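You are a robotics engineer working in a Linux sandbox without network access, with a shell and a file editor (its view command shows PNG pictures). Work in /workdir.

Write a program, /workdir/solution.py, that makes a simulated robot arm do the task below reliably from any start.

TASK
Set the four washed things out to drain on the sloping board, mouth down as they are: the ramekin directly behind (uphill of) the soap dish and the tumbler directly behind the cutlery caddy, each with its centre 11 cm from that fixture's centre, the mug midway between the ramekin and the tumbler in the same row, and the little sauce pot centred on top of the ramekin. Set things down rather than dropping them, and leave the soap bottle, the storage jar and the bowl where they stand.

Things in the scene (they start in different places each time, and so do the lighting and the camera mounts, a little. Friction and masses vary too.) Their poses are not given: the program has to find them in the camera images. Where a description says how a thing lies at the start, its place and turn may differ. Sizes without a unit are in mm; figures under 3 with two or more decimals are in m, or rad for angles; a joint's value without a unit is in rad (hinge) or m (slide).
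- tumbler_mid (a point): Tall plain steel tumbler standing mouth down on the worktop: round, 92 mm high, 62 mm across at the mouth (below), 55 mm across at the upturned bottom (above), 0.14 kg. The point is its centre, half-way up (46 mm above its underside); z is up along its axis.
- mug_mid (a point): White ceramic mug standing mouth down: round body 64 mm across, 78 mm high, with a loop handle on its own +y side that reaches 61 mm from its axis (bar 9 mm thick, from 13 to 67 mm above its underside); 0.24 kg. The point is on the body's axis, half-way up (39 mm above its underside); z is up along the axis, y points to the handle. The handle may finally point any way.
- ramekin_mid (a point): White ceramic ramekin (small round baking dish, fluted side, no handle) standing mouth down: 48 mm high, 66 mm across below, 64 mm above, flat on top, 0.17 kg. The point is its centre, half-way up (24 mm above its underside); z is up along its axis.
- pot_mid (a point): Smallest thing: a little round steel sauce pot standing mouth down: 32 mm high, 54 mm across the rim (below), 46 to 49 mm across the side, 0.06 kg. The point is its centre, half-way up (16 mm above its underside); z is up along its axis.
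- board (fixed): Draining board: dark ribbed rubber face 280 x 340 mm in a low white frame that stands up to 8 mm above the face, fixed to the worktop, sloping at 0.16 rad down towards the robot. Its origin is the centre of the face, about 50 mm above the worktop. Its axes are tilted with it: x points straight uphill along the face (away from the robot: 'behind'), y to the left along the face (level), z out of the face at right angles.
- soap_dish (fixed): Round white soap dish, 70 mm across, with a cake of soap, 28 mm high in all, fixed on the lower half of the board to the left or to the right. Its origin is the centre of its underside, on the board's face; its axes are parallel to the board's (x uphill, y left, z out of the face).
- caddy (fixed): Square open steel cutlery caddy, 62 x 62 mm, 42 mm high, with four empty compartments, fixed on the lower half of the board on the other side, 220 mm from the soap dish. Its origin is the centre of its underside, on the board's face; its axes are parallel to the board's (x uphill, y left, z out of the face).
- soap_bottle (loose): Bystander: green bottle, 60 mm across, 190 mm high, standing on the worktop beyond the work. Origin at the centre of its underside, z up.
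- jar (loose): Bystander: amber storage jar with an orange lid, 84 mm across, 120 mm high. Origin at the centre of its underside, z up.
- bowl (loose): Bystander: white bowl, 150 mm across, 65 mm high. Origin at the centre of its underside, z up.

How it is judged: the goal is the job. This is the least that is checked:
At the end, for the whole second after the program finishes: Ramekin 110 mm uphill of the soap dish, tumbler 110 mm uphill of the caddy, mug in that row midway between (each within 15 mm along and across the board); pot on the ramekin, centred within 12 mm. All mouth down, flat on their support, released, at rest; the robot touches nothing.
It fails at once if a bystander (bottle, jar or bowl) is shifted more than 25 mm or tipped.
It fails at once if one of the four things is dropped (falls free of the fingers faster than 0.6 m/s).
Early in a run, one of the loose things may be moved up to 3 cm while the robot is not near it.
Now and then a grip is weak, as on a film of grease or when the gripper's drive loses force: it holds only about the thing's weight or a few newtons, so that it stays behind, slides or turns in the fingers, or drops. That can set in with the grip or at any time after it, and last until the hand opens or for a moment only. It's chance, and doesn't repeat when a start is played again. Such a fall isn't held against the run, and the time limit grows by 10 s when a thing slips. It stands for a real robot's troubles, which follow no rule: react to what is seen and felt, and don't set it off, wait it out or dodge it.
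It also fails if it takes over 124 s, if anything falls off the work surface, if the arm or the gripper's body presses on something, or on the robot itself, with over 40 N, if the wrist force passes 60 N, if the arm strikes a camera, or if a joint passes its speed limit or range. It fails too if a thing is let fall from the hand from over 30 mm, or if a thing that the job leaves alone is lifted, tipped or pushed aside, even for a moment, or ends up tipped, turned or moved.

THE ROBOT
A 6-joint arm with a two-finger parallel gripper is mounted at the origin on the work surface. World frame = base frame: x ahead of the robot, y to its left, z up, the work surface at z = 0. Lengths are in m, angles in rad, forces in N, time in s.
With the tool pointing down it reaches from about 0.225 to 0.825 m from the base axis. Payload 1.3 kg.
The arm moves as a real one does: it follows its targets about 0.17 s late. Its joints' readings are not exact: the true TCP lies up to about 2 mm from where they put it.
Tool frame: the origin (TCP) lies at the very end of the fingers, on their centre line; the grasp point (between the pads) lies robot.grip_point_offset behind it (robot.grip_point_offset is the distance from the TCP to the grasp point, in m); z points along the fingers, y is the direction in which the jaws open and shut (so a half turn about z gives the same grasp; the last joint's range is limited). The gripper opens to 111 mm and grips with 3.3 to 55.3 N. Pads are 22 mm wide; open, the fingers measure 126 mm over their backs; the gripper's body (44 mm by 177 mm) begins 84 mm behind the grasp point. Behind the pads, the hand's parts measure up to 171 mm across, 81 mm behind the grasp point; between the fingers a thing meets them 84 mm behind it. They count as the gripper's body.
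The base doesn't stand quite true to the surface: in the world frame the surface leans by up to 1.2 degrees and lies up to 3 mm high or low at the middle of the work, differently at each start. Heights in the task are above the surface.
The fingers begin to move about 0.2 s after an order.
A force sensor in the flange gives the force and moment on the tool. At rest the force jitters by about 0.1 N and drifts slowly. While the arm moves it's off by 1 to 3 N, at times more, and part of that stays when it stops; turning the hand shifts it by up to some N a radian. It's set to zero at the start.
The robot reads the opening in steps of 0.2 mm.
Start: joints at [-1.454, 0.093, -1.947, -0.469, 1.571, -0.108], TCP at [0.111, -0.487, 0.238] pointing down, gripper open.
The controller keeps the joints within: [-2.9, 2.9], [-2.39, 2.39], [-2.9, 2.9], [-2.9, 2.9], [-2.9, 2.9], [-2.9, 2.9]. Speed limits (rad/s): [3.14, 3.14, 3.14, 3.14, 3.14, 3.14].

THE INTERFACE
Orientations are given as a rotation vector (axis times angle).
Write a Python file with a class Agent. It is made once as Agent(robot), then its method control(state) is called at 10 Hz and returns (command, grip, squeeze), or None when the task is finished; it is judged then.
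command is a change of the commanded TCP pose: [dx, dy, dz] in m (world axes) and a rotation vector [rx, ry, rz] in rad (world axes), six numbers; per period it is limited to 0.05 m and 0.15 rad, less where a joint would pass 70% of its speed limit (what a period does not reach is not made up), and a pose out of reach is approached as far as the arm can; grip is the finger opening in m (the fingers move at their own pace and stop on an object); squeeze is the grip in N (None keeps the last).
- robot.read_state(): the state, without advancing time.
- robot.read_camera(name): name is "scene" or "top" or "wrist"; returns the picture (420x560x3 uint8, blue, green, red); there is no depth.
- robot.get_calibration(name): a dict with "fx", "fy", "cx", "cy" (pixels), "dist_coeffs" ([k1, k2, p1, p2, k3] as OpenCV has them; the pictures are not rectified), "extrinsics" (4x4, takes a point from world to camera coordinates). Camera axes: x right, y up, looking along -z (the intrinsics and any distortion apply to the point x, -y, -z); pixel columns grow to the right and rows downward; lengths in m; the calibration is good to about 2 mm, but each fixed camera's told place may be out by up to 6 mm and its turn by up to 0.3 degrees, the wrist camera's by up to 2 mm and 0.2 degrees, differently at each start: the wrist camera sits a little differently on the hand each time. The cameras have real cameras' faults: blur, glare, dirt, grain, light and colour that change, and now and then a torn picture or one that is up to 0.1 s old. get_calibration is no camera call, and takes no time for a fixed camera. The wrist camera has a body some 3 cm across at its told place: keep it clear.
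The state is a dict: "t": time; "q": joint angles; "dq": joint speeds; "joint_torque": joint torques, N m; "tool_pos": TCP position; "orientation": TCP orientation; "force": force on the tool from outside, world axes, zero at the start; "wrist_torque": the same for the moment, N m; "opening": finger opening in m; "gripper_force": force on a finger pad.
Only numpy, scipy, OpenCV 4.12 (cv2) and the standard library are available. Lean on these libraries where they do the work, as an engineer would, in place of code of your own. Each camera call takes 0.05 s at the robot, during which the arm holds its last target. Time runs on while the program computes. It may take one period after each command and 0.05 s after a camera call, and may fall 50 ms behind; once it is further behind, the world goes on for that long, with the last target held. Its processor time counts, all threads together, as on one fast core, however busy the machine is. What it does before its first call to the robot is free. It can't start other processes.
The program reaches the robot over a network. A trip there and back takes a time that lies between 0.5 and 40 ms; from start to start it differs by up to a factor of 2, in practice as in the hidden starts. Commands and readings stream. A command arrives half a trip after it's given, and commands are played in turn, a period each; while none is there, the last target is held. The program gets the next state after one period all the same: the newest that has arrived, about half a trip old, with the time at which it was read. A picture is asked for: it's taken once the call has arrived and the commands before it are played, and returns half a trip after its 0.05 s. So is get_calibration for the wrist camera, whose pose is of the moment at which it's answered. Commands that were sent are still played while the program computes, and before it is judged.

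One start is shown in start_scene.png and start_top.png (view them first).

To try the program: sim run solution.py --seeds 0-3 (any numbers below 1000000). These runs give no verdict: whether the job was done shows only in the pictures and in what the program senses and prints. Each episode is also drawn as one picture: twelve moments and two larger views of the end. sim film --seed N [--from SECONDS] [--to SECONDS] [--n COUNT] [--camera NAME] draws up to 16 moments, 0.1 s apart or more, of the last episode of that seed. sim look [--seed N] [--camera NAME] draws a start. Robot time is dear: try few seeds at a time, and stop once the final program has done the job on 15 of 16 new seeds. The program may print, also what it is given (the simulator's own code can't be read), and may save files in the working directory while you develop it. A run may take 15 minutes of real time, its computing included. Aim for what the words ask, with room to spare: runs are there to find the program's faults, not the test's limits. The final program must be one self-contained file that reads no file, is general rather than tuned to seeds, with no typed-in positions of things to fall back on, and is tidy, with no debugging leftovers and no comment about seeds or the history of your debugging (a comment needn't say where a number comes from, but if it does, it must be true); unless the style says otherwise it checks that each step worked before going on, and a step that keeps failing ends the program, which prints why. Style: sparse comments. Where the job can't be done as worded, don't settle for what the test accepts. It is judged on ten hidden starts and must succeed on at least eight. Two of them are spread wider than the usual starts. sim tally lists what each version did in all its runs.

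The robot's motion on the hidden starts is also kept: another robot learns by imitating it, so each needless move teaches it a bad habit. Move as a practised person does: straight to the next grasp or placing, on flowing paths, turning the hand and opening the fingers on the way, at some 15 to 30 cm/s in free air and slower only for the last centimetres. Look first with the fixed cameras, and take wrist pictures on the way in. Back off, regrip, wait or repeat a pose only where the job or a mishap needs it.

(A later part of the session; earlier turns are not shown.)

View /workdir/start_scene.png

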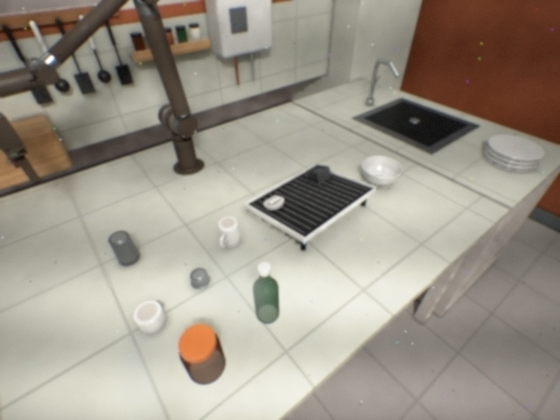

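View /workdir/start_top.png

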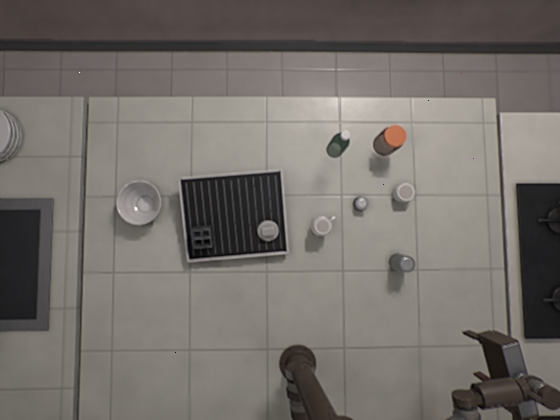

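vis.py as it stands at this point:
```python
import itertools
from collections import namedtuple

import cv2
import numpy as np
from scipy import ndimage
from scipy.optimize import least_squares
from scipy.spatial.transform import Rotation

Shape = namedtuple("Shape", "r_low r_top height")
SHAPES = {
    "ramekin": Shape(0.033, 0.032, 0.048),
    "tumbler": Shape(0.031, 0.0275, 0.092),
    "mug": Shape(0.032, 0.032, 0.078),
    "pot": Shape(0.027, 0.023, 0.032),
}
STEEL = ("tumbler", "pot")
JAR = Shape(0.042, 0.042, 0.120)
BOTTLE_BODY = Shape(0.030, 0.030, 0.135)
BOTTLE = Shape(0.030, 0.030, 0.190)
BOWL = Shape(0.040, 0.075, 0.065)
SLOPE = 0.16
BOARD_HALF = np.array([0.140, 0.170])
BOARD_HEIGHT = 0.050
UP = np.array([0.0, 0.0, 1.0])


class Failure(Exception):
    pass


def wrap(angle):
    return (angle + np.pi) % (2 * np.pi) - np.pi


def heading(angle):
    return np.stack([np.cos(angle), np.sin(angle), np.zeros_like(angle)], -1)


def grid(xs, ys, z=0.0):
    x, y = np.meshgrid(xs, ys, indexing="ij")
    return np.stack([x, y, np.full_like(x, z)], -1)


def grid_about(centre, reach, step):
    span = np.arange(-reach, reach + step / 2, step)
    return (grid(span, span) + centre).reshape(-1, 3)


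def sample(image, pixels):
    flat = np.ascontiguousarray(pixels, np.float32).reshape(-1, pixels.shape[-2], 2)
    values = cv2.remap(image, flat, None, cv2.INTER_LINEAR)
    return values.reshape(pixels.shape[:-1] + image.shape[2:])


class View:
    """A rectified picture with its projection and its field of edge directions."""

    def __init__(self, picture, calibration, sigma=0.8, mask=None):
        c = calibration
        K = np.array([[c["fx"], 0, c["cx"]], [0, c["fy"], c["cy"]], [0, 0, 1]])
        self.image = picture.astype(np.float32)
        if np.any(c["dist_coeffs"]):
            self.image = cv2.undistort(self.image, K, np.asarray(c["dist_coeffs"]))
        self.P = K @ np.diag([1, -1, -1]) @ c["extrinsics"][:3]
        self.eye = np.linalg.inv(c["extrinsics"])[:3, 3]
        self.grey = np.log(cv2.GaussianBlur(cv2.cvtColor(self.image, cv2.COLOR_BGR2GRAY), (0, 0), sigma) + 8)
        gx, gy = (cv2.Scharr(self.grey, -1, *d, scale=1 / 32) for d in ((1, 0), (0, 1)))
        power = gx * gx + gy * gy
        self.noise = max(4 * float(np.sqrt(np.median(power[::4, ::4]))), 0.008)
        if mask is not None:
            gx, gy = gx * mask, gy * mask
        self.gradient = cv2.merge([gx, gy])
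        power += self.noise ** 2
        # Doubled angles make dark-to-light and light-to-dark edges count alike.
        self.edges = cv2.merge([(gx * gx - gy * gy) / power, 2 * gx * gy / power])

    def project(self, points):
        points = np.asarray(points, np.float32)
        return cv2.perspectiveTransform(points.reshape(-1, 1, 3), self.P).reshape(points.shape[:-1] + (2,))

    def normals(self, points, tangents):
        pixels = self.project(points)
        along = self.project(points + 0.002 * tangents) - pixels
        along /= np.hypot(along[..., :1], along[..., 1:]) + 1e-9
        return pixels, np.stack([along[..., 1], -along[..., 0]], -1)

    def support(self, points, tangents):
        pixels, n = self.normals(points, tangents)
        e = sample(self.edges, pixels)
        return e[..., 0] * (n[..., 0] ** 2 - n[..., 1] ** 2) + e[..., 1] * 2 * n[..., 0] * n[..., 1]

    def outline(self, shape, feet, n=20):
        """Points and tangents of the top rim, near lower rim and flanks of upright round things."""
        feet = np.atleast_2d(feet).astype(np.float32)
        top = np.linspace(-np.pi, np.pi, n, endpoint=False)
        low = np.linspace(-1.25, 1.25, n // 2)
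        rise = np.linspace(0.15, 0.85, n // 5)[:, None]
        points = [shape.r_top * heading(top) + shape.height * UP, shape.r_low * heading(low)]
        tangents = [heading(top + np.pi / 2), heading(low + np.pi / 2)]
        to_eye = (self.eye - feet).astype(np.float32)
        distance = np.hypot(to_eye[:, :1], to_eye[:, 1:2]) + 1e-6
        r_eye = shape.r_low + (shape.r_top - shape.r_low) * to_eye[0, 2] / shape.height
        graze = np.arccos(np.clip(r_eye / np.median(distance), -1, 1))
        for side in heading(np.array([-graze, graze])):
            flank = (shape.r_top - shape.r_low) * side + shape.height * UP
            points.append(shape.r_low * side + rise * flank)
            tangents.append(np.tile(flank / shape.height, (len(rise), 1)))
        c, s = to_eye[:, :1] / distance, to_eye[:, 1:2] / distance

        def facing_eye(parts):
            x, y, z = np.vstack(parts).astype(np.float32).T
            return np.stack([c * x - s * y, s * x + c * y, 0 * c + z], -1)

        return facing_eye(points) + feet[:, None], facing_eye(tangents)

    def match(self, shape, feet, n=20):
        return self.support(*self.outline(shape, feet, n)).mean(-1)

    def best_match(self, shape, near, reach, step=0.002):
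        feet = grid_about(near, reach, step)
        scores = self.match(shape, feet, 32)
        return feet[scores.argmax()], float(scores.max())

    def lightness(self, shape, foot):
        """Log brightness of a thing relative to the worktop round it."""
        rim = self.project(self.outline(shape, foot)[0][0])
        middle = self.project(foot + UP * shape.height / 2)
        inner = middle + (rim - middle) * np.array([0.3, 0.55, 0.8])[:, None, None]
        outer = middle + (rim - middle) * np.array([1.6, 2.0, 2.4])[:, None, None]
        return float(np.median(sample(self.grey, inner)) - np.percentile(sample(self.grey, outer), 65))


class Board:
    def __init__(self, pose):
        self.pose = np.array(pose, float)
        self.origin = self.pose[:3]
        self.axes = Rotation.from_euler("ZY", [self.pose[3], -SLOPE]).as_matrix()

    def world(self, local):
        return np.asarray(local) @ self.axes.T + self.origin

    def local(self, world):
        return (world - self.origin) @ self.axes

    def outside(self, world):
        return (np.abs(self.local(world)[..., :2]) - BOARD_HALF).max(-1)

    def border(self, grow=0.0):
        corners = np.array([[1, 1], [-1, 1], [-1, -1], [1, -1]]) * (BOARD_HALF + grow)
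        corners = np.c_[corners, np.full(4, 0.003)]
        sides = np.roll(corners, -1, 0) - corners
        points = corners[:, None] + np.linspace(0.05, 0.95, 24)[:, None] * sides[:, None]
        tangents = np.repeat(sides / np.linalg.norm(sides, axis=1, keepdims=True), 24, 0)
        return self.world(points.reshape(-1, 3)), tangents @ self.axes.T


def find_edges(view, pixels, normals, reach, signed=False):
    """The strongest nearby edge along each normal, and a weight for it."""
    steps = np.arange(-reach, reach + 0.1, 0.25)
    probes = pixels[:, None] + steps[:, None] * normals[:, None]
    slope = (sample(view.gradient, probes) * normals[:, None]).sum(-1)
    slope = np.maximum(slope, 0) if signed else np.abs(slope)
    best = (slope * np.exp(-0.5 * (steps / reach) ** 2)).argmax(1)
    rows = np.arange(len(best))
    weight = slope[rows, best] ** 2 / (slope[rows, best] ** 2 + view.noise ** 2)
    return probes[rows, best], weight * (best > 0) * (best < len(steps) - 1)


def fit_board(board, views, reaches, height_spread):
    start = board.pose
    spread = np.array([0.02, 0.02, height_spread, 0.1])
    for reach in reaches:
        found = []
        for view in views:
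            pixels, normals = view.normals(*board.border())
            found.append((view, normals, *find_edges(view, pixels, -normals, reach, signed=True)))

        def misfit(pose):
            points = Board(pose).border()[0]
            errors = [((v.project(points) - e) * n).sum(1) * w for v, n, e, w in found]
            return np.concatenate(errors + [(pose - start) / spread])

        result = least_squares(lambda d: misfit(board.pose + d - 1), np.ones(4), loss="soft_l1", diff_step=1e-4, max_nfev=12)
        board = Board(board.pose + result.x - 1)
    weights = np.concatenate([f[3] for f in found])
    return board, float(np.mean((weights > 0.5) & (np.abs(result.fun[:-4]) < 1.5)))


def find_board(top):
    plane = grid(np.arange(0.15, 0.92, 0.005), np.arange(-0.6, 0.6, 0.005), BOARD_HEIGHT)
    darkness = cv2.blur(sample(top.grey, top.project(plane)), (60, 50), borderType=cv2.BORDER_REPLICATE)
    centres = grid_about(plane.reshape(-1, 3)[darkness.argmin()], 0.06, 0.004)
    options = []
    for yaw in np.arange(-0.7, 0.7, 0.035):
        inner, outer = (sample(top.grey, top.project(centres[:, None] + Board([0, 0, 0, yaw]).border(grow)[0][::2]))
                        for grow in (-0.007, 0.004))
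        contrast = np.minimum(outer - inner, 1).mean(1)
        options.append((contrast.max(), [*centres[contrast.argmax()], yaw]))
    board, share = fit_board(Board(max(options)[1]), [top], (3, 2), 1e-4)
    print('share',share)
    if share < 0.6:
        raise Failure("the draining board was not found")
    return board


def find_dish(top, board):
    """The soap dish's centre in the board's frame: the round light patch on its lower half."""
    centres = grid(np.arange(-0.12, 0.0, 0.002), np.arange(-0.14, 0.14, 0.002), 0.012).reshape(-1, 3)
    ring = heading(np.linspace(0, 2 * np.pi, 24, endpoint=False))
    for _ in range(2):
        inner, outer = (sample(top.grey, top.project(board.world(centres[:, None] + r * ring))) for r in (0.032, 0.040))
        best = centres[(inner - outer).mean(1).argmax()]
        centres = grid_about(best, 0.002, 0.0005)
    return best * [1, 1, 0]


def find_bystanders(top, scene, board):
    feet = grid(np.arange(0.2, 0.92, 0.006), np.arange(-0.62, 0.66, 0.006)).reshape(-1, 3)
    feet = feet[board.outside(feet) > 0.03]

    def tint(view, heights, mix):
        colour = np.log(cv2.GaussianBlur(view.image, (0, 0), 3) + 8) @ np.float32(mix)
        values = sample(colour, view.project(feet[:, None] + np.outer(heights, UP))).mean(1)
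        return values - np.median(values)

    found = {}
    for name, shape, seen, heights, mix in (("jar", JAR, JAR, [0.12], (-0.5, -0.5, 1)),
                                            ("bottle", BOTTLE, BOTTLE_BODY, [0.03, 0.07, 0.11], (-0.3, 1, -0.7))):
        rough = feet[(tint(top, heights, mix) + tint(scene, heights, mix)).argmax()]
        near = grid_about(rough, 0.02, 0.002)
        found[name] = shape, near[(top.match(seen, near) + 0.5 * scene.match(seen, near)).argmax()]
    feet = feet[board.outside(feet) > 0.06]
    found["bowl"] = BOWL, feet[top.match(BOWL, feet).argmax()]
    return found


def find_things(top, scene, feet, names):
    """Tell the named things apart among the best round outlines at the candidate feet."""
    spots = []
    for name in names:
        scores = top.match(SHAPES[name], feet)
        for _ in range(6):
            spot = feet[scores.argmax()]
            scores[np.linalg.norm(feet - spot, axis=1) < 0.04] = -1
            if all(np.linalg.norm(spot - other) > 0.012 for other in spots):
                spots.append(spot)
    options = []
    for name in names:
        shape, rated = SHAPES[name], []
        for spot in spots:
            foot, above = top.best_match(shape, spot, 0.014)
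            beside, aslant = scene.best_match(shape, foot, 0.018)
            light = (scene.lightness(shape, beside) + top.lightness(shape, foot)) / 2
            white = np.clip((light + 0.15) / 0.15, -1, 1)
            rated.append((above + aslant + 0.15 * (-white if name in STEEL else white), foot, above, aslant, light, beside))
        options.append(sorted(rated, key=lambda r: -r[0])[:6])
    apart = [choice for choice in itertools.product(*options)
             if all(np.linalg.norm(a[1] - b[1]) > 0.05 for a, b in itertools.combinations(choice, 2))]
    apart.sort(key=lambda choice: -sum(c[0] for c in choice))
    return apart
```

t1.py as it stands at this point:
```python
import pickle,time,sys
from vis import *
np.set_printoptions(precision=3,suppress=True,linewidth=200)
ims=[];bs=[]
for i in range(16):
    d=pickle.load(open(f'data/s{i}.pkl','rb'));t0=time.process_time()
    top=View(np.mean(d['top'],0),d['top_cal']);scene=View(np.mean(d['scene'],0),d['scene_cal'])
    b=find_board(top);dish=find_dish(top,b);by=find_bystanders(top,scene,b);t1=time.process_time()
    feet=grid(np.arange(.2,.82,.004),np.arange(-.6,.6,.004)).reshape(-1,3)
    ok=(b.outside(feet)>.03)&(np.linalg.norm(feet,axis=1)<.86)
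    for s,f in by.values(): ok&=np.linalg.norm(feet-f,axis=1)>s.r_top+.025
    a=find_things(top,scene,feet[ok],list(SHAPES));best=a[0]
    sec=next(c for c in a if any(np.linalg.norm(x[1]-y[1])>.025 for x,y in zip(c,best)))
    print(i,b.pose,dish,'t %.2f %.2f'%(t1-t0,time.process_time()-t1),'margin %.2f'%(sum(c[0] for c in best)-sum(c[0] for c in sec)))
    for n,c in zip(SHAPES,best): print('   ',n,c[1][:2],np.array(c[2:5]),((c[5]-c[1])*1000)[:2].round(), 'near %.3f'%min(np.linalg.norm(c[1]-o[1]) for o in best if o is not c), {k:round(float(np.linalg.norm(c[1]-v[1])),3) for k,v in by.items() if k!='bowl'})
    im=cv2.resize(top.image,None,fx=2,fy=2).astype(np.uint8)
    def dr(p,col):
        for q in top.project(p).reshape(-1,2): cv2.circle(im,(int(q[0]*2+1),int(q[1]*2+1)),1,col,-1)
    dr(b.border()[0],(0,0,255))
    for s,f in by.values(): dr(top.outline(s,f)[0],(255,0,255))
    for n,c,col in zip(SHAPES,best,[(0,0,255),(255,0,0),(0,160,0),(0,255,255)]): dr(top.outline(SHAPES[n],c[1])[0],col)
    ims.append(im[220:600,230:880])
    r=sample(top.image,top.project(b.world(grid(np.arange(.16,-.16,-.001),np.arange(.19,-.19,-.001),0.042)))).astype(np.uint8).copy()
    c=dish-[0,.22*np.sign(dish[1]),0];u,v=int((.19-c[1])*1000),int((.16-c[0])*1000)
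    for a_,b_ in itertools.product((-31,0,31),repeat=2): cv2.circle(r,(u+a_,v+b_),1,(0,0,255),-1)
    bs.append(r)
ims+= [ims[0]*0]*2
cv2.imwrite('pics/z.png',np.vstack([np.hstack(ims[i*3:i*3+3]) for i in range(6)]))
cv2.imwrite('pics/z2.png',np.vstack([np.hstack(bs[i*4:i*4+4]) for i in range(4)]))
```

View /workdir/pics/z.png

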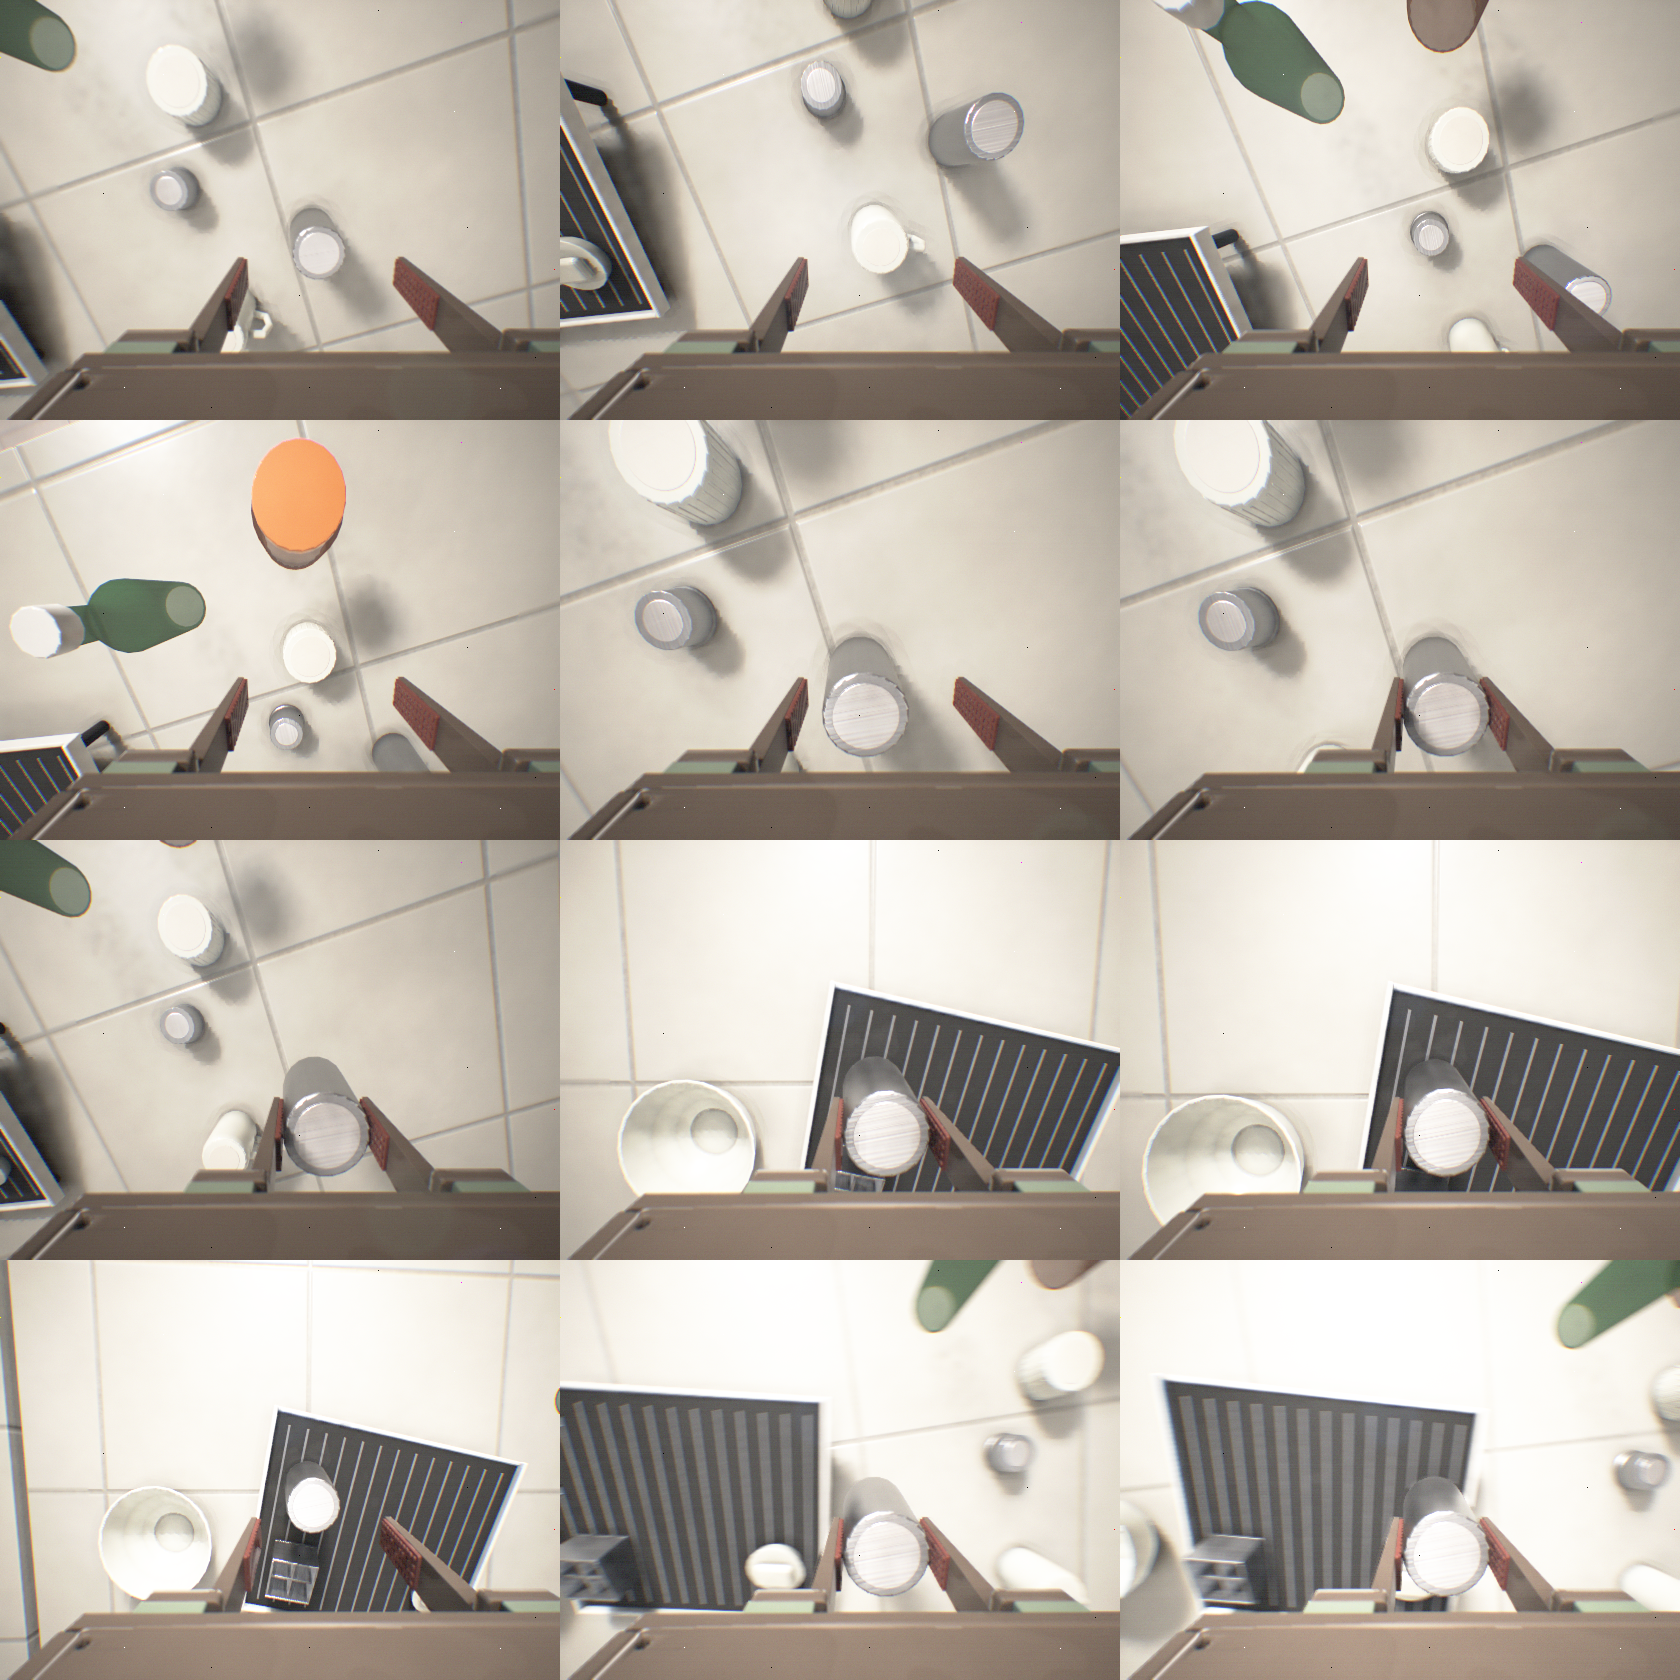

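```bash
cd /workdir; cat > a3.py <<'E'
import pickle
from vis import *
from scipy.optimize import minimize
np.set_printoptions(precision=1,suppress=True,linewidth=200,floatmode='fixed')
log,pics=pickle.load(open('data/p2.pkl','rb'))
st={p[0]:View(p[1],p[2],1.0) for p in pics if p[0]!='mv'}
print([round(v.noise,4) for v in st.values()])
pos={'tumbler':((.444,-.366),['tumbler','mug','open']),'mug':((.378,-.22),['mug']),'pot':((.55,-.212),['tumbler','mug','pot','ramekin','open','lift']),'ramekin':((.638,-.272),['tumbler','pot','ramekin','lift'])}
crops=[];F={}
for n,(xy,vs) in pos.items():
    S=SHAPES[n]
    for k in vs:
        v=st[k];f,s=v.best_match(S,np.array([*xy,0]),.03)
        ray=f+UP*S.height-v.eye;ray/=ray[2]
        c=np.vstack([grid_about(f+ray*z,.003,.0005) for z in np.arange(-.024,.016,.001)]);sc=v.match(S,c,40);f=c[sc.argmax()]
        print(n,k,f*1e3,'%.2f %.2f'%(s,sc.max()))
        u=v.project(f+UP*S.height/2).astype(int);im=cv2.resize(cv2.getRectSubPix(v.image.astype(np.uint8),(141,141),(float(u[0]),float(u[1]))),None,fx=3,fy=3,interpolation=cv2.INTER_CUBIC)
        for q in v.project(v.outline(S,f,40)[0][0]): cv2.circle(im,tuple(((q-u+70.5)*3).astype(int).tolist()),1,(0,0,255),-1)
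        crops.append(im)
    r=minimize(lambda x:-np.mean([st[k].match(Shape(*x[3:]/1e3),x[:3]/1e3,60)[0] for k in vs]),np.r_[f[:2],0,S]*1e3,method='Nelder-Mead',options=dict(initial_simplex=np.r_[f[:2],0,S]*1e3+np.vstack([np.zeros(6),np.eye(6)*1.5])))
    print('  joint',r.x,-r.fun);F[n]=r.x/1e3
cv2.imwrite('pics/z.png',np.vstack([np.hstack((crops+crops)[i*4:i*4+4]) for i in range(4)]))
from scipy.spatial.transform import Slerp
S={s['t']:s for s in [l[0] for l in log]+[x for p in pics for x in p[3:]]};ts=np.array(sorted(S))
P=np.array([S[t]['tool_pos'] for t in ts]);Rs=Slerp(ts,Rotation.from_rotvec([S[t]['orientation'] for t in ts]))
def T(t):
    M=np.eye(4);M[:3,:3]=Rs(t).as_matrix();M[:3,3]=[np.interp(t,ts,P[:,i]) for i in range(3)];return M
H=pics[5][2]['extrinsics']@T(pics[5][5]['t'])
for tag,im,cal,a,b,c in pics[3:28]:
    if tag!='mv':continue
    sc=[View(im,{**cal,'extrinsics':H@np.linalg.inv(T(b['t']+d))},1.5).match(Shape(*F['pot'][3:]),F['pot'][:3],40)[0] for d in np.arange(-.2,.05,.01)]
    print('%.2f'%b['t'],'dt %.2f'%(np.argmax(sc)*.01-.2),'%.2f'%max(sc),'v %.2f'%(np.linalg.norm(b['tool_pos']-a['tool_pos'])/(b['t']-a['t'])))
import vis
for g in (0,.002,.004):
  vis.BOARD_HALF=np.array([.14,.17])-g
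  for k in (['board'],['down'],['after'],['after','down','mug','pot']):
    b,sh=fit_board(Board([0.534,0.221,0.05,-0.197]),[st[j] for j in k],(15,5,3),.02);print(g,k,b.pose*1e3,sh)
E
python3 a3.py
```

View /workdir/pics/z.png

```text
[0.0121, 0.0136, 0.0119, 0.0101, 0.0106, 0.0104, 0.0119, 0.0082, 0.008, 0.008]
tumbler tumbler [ 434.2 -369.1   -9.0] 0.76 0.80
tumbler mug [ 445.9 -357.8   -4.0] 0.72 0.81
tumbler open [ 444.7 -355.4   -6.0] 0.60 0.76
  joint [ 446.9 -356.1   -1.1   30.4   26.9   90.4] 0.5319427847862244
mug mug [ 365.1 -230.7  -21.0] 0.51 0.75
  joint [ 371.7 -230.0   -0.1   29.0   29.8   75.5] 0.7538180351257324
pot tumbler [ 541.5 -213.8   -7.0] 0.58 0.61
pot mug [ 538.3 -218.1    4.0] 0.67 0.75
pot pot [ 541.9 -213.5    3.0] 0.82 0.86
pot ramekin [ 541.2 -213.8   -3.0] 0.82 0.82
pot open [ 540.0 -217.5    0.0] 0.72 0.76
pot lift [ 543.2 -218.3   -9.0] 0.60 0.63
  joint [ 540.0 -213.9   -3.0   29.1   23.2   31.1] 0.7129969596862793
ramekin tumbler [ 638.8 -272.3  -14.0] 0.59 0.78
ramekin pot [ 634.8 -276.2   -8.0] 0.84 0.87
ramekin ramekin [ 632.7 -273.4  -10.0] 0.79 0.85
ramekin lift [ 640.8 -270.8  -15.0] 0.62 0.79
  joint [ 635.4 -274.4   -7.1   30.6   31.4   50.0] 0.8141395449638367
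1.47 dt -0.04 0.62 v 0.34
1.87 dt -0.05 0.63 v 0.22
2.88 dt -0.18 0.58 v 0.00
3.29 dt -0.08 0.64 v 0.11
3.70 dt -0.07 0.59 v 0.14
4.11 dt -0.10 0.65 v 0.13
4.52 dt -0.08 0.62 v 0.08
5.52 dt -0.08 0.60 v 0.02
5.92 dt -0.11 0.55 v 0.12
6.32 dt -0.07 0.51 v 0.16
6.72 dt -0.04 0.52 v 0.15
7.12 dt -0.05 0.81 v 0.09
8.14 dt -0.04 0.79 v 0.02
8.55 dt -0.05 0.78 v 0.07
8.96 dt -0.06 0.77 v 0.10
9.37 dt -0.05 0.75 v 0.09
9.78 dt -0.04 0.76 v 0.05
12.47 dt -0.06 0.61 v 0.04
12.78 dt -0.03 0.60 v 0.06
13.07 dt -0.05 0.63 v 0.13
13.38 dt -0.06 0.71 v 0.13
0 ['board'] [ 525.2  217.1   44.2 -200.3] 0.6041666666666666
0 ['down'] [ 525.4  216.3   44.6 -201.0] 0.4583333333333333
0 ['after'] [ 525.9  216.4   43.5 -201.9] 0.71875
0 ['after', 'down', 'mug', 'pot'] [ 525.9  216.2   43.5 -199.8] 0.3151041666666667
0.002 ['board'] [ 526.9  218.6   47.5 -200.8] 0.59375
0.002 ['down'] [ 527.1  217.7   47.6 -201.1] 0.4583333333333333
0.002 ['after'] [ 527.3  217.8   47.7 -200.6] 0.7395833333333334
0.002 ['after', 'down', 'mug', 'pot'] [ 527.3  221.0   51.4 -202.2] 0.2942708333333333
0.004 ['board'] [ 528.5  220.0   51.0 -200.5] 0.6145833333333334
0.004 ['down'] [ 528.9  219.2   50.6 -201.3] 0.4583333333333333
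0.004 ['after'] [ 528.9  219.2   51.8 -199.9] 0.71875
0.004 ['after', 'down', 'mug', 'pot'] [ 529.0  219.4   51.7 -199.4] 0.4036458333333333
```

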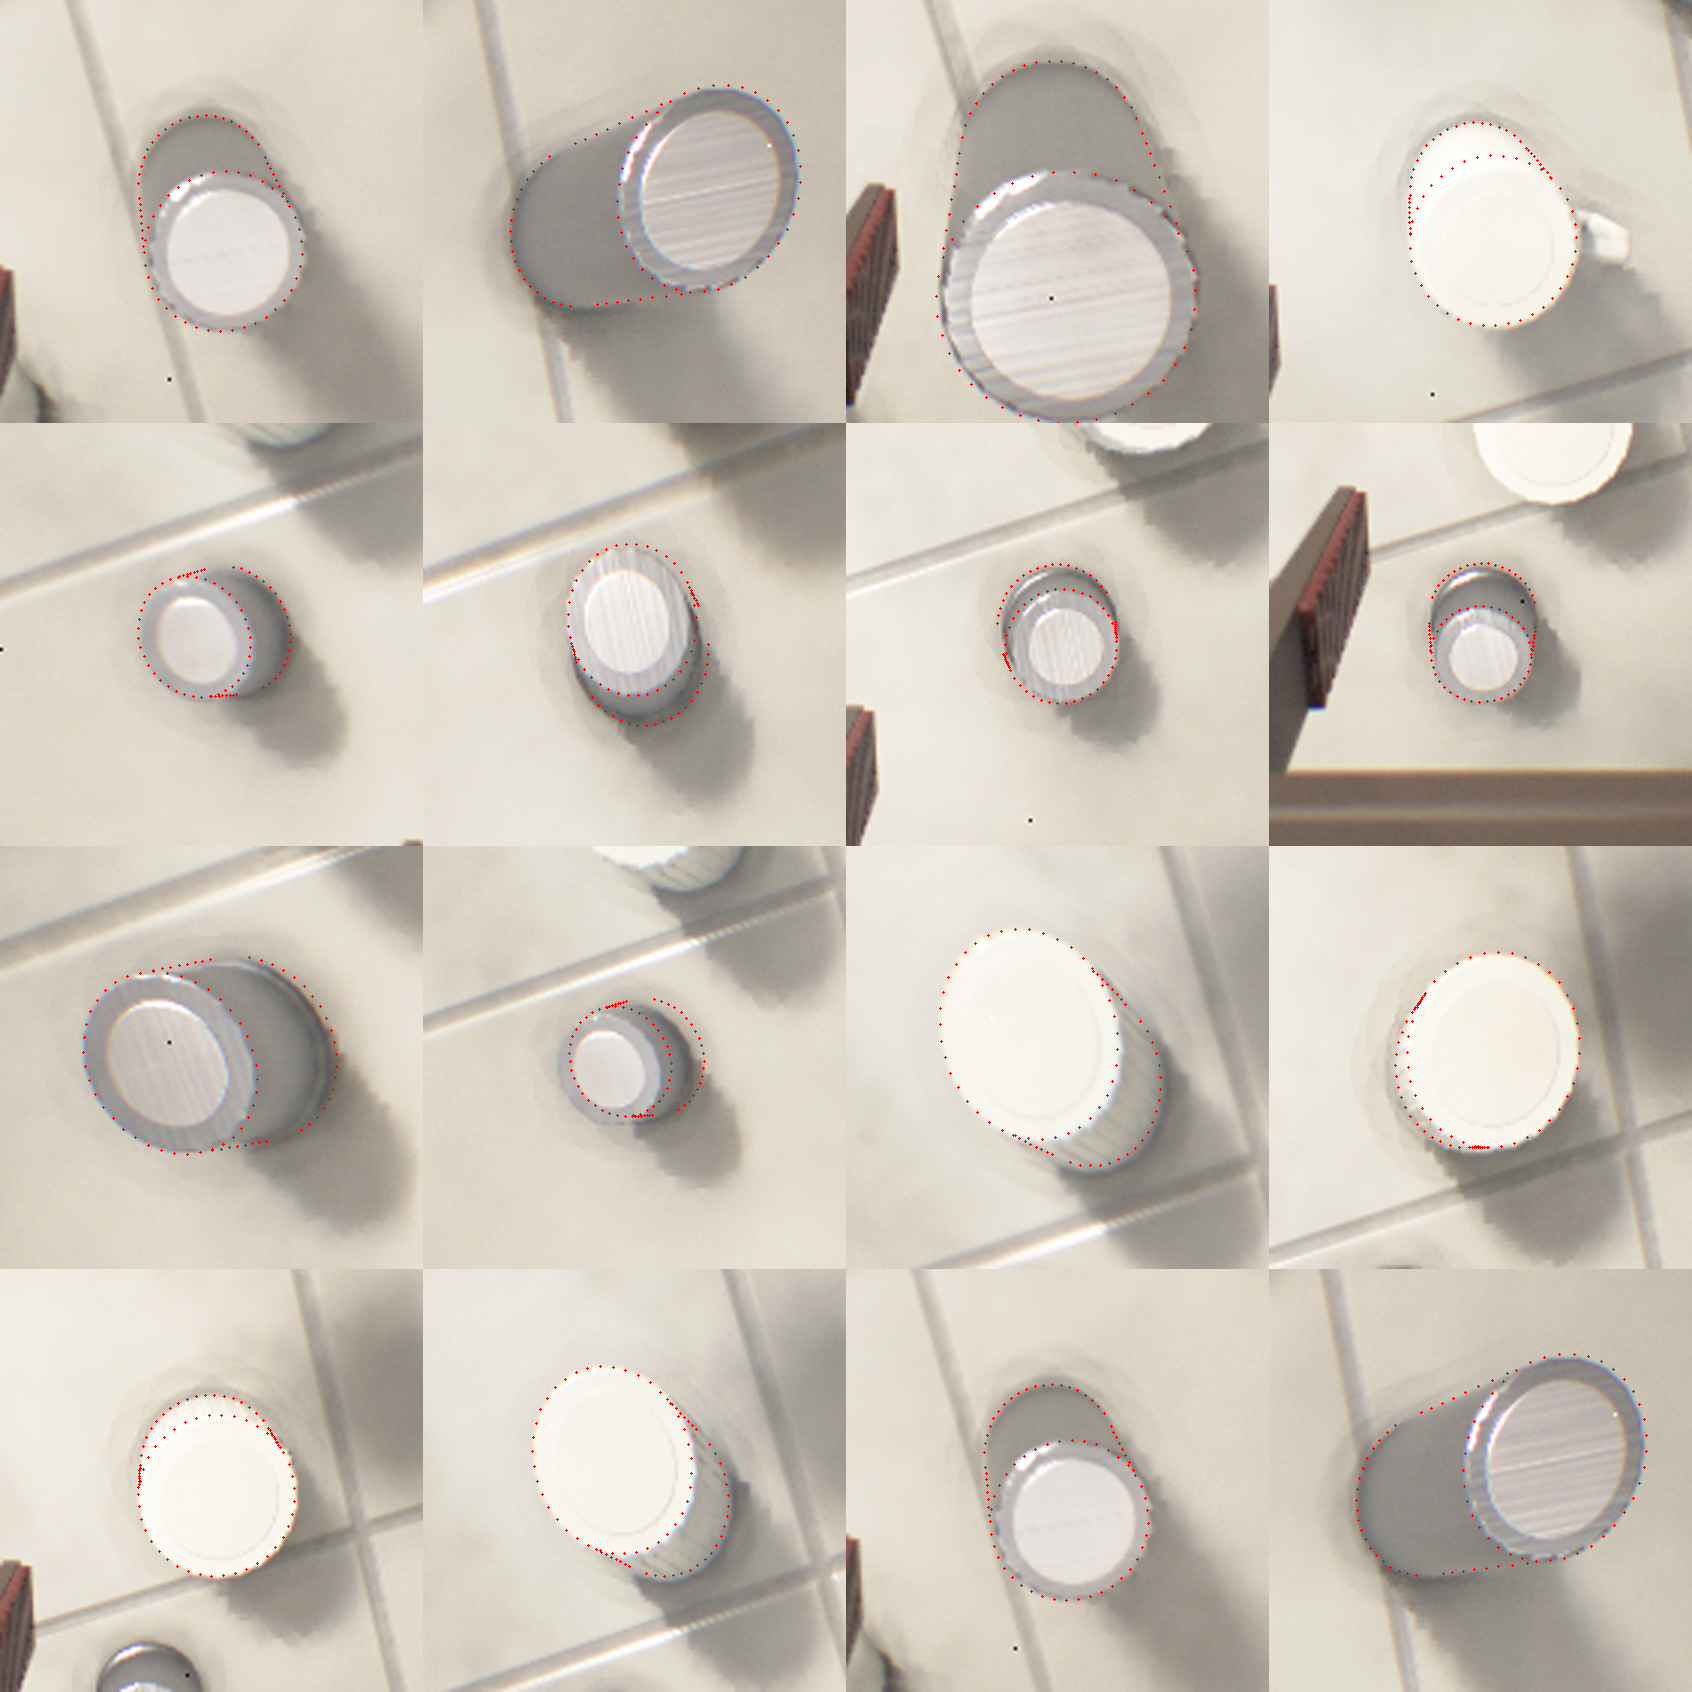

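```bash
cd /workdir; python3 - <<'E'
s=open('vis.py').read()
s=s.replace("import itertools","import copy\nimport itertools")
a=s.index('Shape = named');b=s.index('class Failure')
s=s[:a]+'''# Outlines as they show in pictures; r_mark is the ring on the upturned bottom.
Shape = namedtuple("Shape", "r_low r_top height r_mark", defaults=[0.0])
SHAPES = {
    "ramekin": Shape(0.0320, 0.0310, 0.048, 0.0),
    "tumbler": Shape(0.0305, 0.0268, 0.092, 0.0),
    "mug": Shape(0.0310, 0.0303, 0.078, 0.0),
    "pot": Shape(0.0270, 0.0228, 0.032, 0.0),
}
STEEL = ("tumbler", "pot")
JAR = Shape(0.041, 0.042, 0.120)
BOTTLE_BODY = Shape(0.030, 0.030, 0.125)
BOTTLE_HEIGHT = 0.190
BOWL = Shape(0.040, 0.075, 0.065)
SLOPE = 0.16
BOARD_HALF = np.array([0.136, 0.166])
BOARD_HEIGHT = 0.050
UP = np.array([0.0, 0.0, 1.0])


'''+s[b:]
s=s.replace('''    def project(self''','''    def turned(self, axes):
        """The same view, for points given along other axes."""
        view = copy.copy(self)
        view.P = np.c_[self.P[:, :3] @ axes, self.P[:, 3]]
        view.eye = self.eye @ axes
        return view

    def project(self''')
s=s.replace('''        to_eye = (self.eye - feet).astype(np.float32)
''','''        to_eye = (self.eye - feet).astype(np.float32)
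        if shape.r_mark and np.linalg.norm(to_eye[0]) < 0.5:
            points.append(shape.r_mark * heading(top[::2]) + shape.height * UP)
            tangents.append(tangents[0][::2])
''')
s=s.replace('''    def lightness(''','''    def handle_votes(self, foot):
        """Edge support for the mug's handle in each of HANDLE_ANGLES."""
        arc = np.linspace(-1.3, 1.3, 11)[:, None]
        out = heading(HANDLE_ANGLES)[:, None]
        bar = (0.032 + 0.0245 * np.cos(arc)) * out + (0.040 + 0.0225 * np.sin(arc)) * UP
        along = np.cos(arc) * UP - np.sin(arc) * out
        sight = unit(self.eye - foot - bar)
        votes = 0
        for side in (-0.0045, 0.0045):
            edge = bar + side * unit(np.cross(along, sight))
            ray = edge + np.linspace(0, 0.1, 15)[:, None, None, None] * sight
            hidden = ((np.hypot(ray[..., 0], ray[..., 1]) < 0.035) & (ray[..., 2] < 0.082)).any(0)
            under = edge - np.linspace(0, 0.08, 12)[:, None, None, None] * sight
            on_rim = np.abs(np.where(under[..., 2] > 0, np.hypot(under[..., 0], under[..., 1]), 1).min(0) - 0.032) < 0.003
            votes = votes + np.where(hidden | on_rim, 0.1, self.support(foot + edge, along)).mean(1) / 2
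        return votes

    def lightness(''')
s=s.replace("UP = np.array([0.0, 0.0, 1.0])\n","UP = np.array([0.0, 0.0, 1.0])\nHANDLE_ANGLES = np.linspace(-np.pi, np.pi, 90, endpoint=False)\n")
s=s.replace('''def heading(''','''def unit(vectors):
    return vectors / (np.linalg.norm(vectors, axis=-1, keepdims=True) + 1e-12)


def heading(''')
s=s.replace("    print('share',share)\n","")
s=s.replace('''    for name, shape, seen, heights, mix in (("jar", JAR, JAR, [0.12], (-0.5, -0.5, 1)),
                                            ("bottle", BOTTLE, BOTTLE_BODY,''','''    for name, shape, heights, mix in (("jar", JAR, [0.12], (-0.5, -0.5, 1)),
                                      ("bottle", BOTTLE_BODY,''').replace("top.match(seen, near) + 0.5 * scene.match(seen, near)","top.match(shape, near) + 0.3 * scene.match(shape, near)")
a=s.index('def find_things')
s=s[:a]+'''def find_things(top, scene, board, bystanders):
    """Find round outlines from above, and name them so that both cameras agree best."""
    feet = grid(np.arange(0.18, 0.84, 0.004), np.arange(-0.62, 0.62, 0.004)).reshape(-1, 3)
    free = (board.outside(feet) > 0.03) & (np.linalg.norm(feet, axis=1) < 0.86)
    for shape, foot in bystanders.values():
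        free &= np.linalg.norm(feet - foot, axis=1) > shape.r_top + 0.02
    feet, spots = feet[free], []
    for shape in SHAPES.values():
        scores = top.match(shape, feet, 15)
        for _ in range(6):
            spot = feet[scores.argmax()]
            scores[np.abs(feet - spot).max(1) < 0.035] = -1
            if all(np.linalg.norm(spot - other) > 0.014 for other in spots):
                spots.append(spot)

    # The cameras disagree by a shift that is nearly the same for everything on the worktop.
    shifts = grid_about(np.zeros(3), 0.024, 0.003)
    leeway = (np.linalg.norm(shifts[:, None] - shifts, axis=2) / 0.02) ** 2
    common = sum((scene.match(shape, foot + shifts) - leeway).max(1)
                 for shape, foot in (bystanders["jar"], bystanders["bottle"]))
    options = []
    for name, shape in SHAPES.items():
        rated = []
        for foot, above in sorted((top.best_match(shape, spot, 0.016) for spot in spots), key=lambda m: -m[1]):
            if len(rated) == 7 or any(np.linalg.norm(foot - other) < 0.01 for other, _ in rated):
                continue
            aslant = scene.match(shape, foot + shifts, 32)
            beside = foot + shifts[(aslant + common).argmax()]
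            light = (scene.lightness(shape, beside) + top.lightness(shape, foot)) / 2
            white = np.clip((light + 0.08) / 0.12, -1, 1)
            score = above + 0.15 * (-white if name in STEEL else white)
            if name == "mug":
                score += 0.5 * (top.handle_votes(foot) + scene.handle_votes(beside)).max()
            rated.append((foot, score + (aslant - leeway).max(1)))
        options.append(rated)
    choices = sorted(itertools.product(*options), key=lambda choice: -sum((c[1] for c in choice), common).max())
    apart = [ch for ch in choices if pdist([foot for foot, _ in ch]).min() > 0.05] #DEV
    find_things.margin = sum((c[1] for c in apart[0]), common).max() - next(sum((c[1] for c in ch), common).max() for ch in apart if max(np.linalg.norm(a[0]-b[0]) for a,b in zip(ch,apart[0]))>.025) #DEV
    for choice in choices:
        if pdist([foot for foot, _ in choice]).min() > 0.05:
            shift = shifts[sum((c[1] for c in choice), common).argmax()]
            return {name: foot for name, (foot, _) in zip(SHAPES, choice)}, shift
    raise Failure("the four things were not found")
'''
s=s.replace("from scipy.spatial.transform","from scipy.spatial.distance import pdist\nfrom scipy.spatial.transform")
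open('vis.py','w').write(s)
E
cat > t1.py <<'E'
import pickle,time,sys
from vis import *
np.set_printoptions(precision=3,suppress=True,linewidth=200)
ims=[];bs=[]
for i in range(int(sys.argv[1]),int(sys.argv[1])+16):
    d=pickle.load(open(f'data/s{i}.pkl','rb'));t0=time.process_time()
    top=View(np.mean(d['top'],0),d['top_cal']);scene=View(np.mean(d['scene'],0),d['scene_cal'])
    b=find_board(top);dish=find_dish(top,b);by=find_bystanders(top,scene,b);t1=time.process_time()
    th,sh=find_things(top,scene,b,by)
    v=top.handle_votes(th['mug'])+scene.handle_votes(scene.best_match(SHAPES['mug'],th['mug']+sh,.006)[0]);h=HANDLE_ANGLES[v.argmax()]
    print(i,b.pose,'%.2f'%fit_board(b,[top],(2,),1e-4)[1],dish,'t %.2f %.2f'%(t1-t0,time.process_time()-t1),'margin %.2f'%find_things.margin,sh,'handle %.2f %.2f'%(v.max(),v[abs(wrap(HANDLE_ANGLES-h))>.5].max()))
    im=cv2.resize(top.image,None,fx=2,fy=2).astype(np.uint8)
    def dr(p,col):
        for q in top.project(p).reshape(-1,2): cv2.circle(im,(int(q[0]*2+1),int(q[1]*2+1)),1,col,-1)
    dr(b.border()[0],(0,0,255));dr(th['mug']+UP*.04+np.linspace(.065,.09,8)[:,None]*heading(h),(0,160,0))
    for s,f in by.values(): dr(top.outline(s,f)[0],(255,0,255))
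    for n,col in zip(SHAPES,[(0,0,255),(255,0,0),(0,160,0),(0,255,255)]): dr(top.outline(SHAPES[n],th[n])[0],col)
    ims.append(im[220:600,230:880])
    r=sample(top.image,top.project(b.world(grid(np.arange(.16,-.16,-.001),np.arange(.19,-.19,-.001),0.042)))).astype(np.uint8).copy()
    c=dish-[0,.22*np.sign(dish[1]),0];u,v=int((.19-c[1])*1000),int((.16-c[0])*1000)
    for a_,b_ in itertools.product((-31,0,31),repeat=2): cv2.circle(r,(u+a_,v+b_),1,(0,0,255),-1)
    bs.append(r)
ims+= [ims[0]*0]*2
cv2.imwrite('pics/z.png',np.vstack([np.hstack(ims[i*3:i*3+3]) for i in range(6)]))
cv2.imwrite('pics/z2.png',np.vstack([np.hstack(bs[i*4:i*4+4]) for i in range(4)]))
E
OMP_NUM_THREADS=1 python3 t1.py 0
```

View /workdir/pics/z.png

View /workdir/pics/z2.png

```text
Traceback (most recent call last):
  File "/workdir/t1.py", line 9, in <module>
    th,sh=find_things(top,scene,b,by)
          ~~~~~~~~~~~^^^^^^^^^^^^^^^^
  File "/workdir/vis.py", line 280, in find_things
    scores = top.match(shape, feet, 15)
  File "/workdir/vis.py", line 136, in match
    return self.support(*self.outline(shape, feet, n)).mean(-1)
           ~~~~~~~~~~~~^^^^^^^^^^^^^^^^^^^^^^^^^^^^^^^
  File "/workdir/vis.py", line 105, in support
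    e = sample(self.edges, pixels)
  File "/workdir/vis.py", line 60, in sample
    values = cv2.remap(image, flat, None, cv2.INTER_LINEAR)
cv2.error: OpenCV(4.12.0) /io/opencv/modules/imgproc/src/imgwarp.cpp:1713: error: (-215:Assertion failed) dst.cols < SHRT_MAX && dst.rows < SHRT_MAX && src.cols < SHRT_MAX && src.rows < SHRT_MAX in function 'remap'
```

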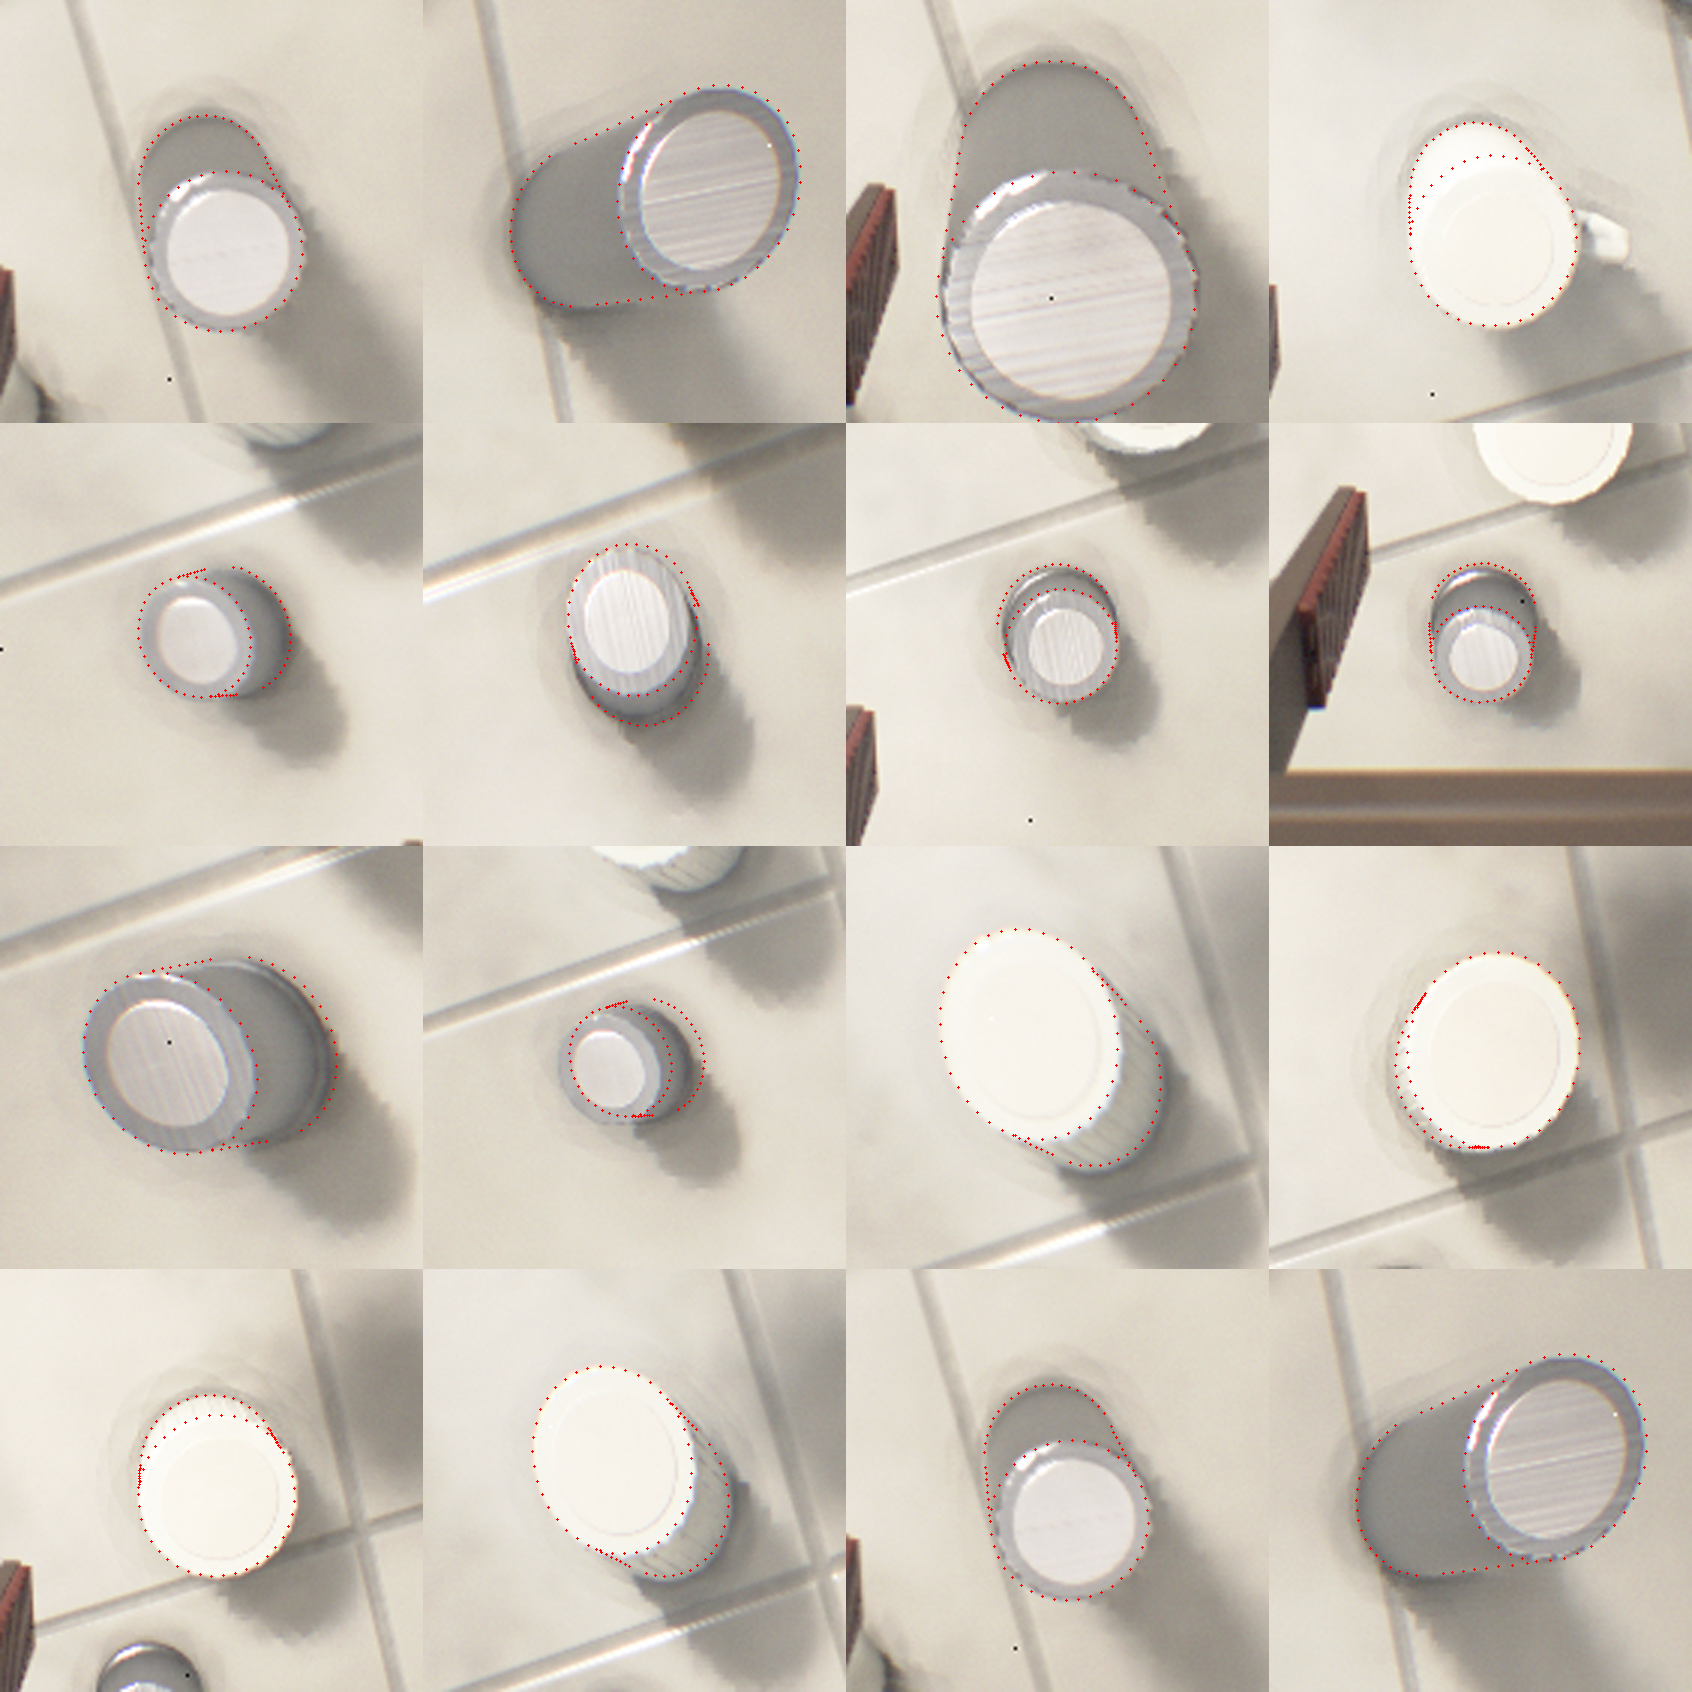

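```text
The path /workdir/pics/z2.png does not exist. Please provide a valid path.
```

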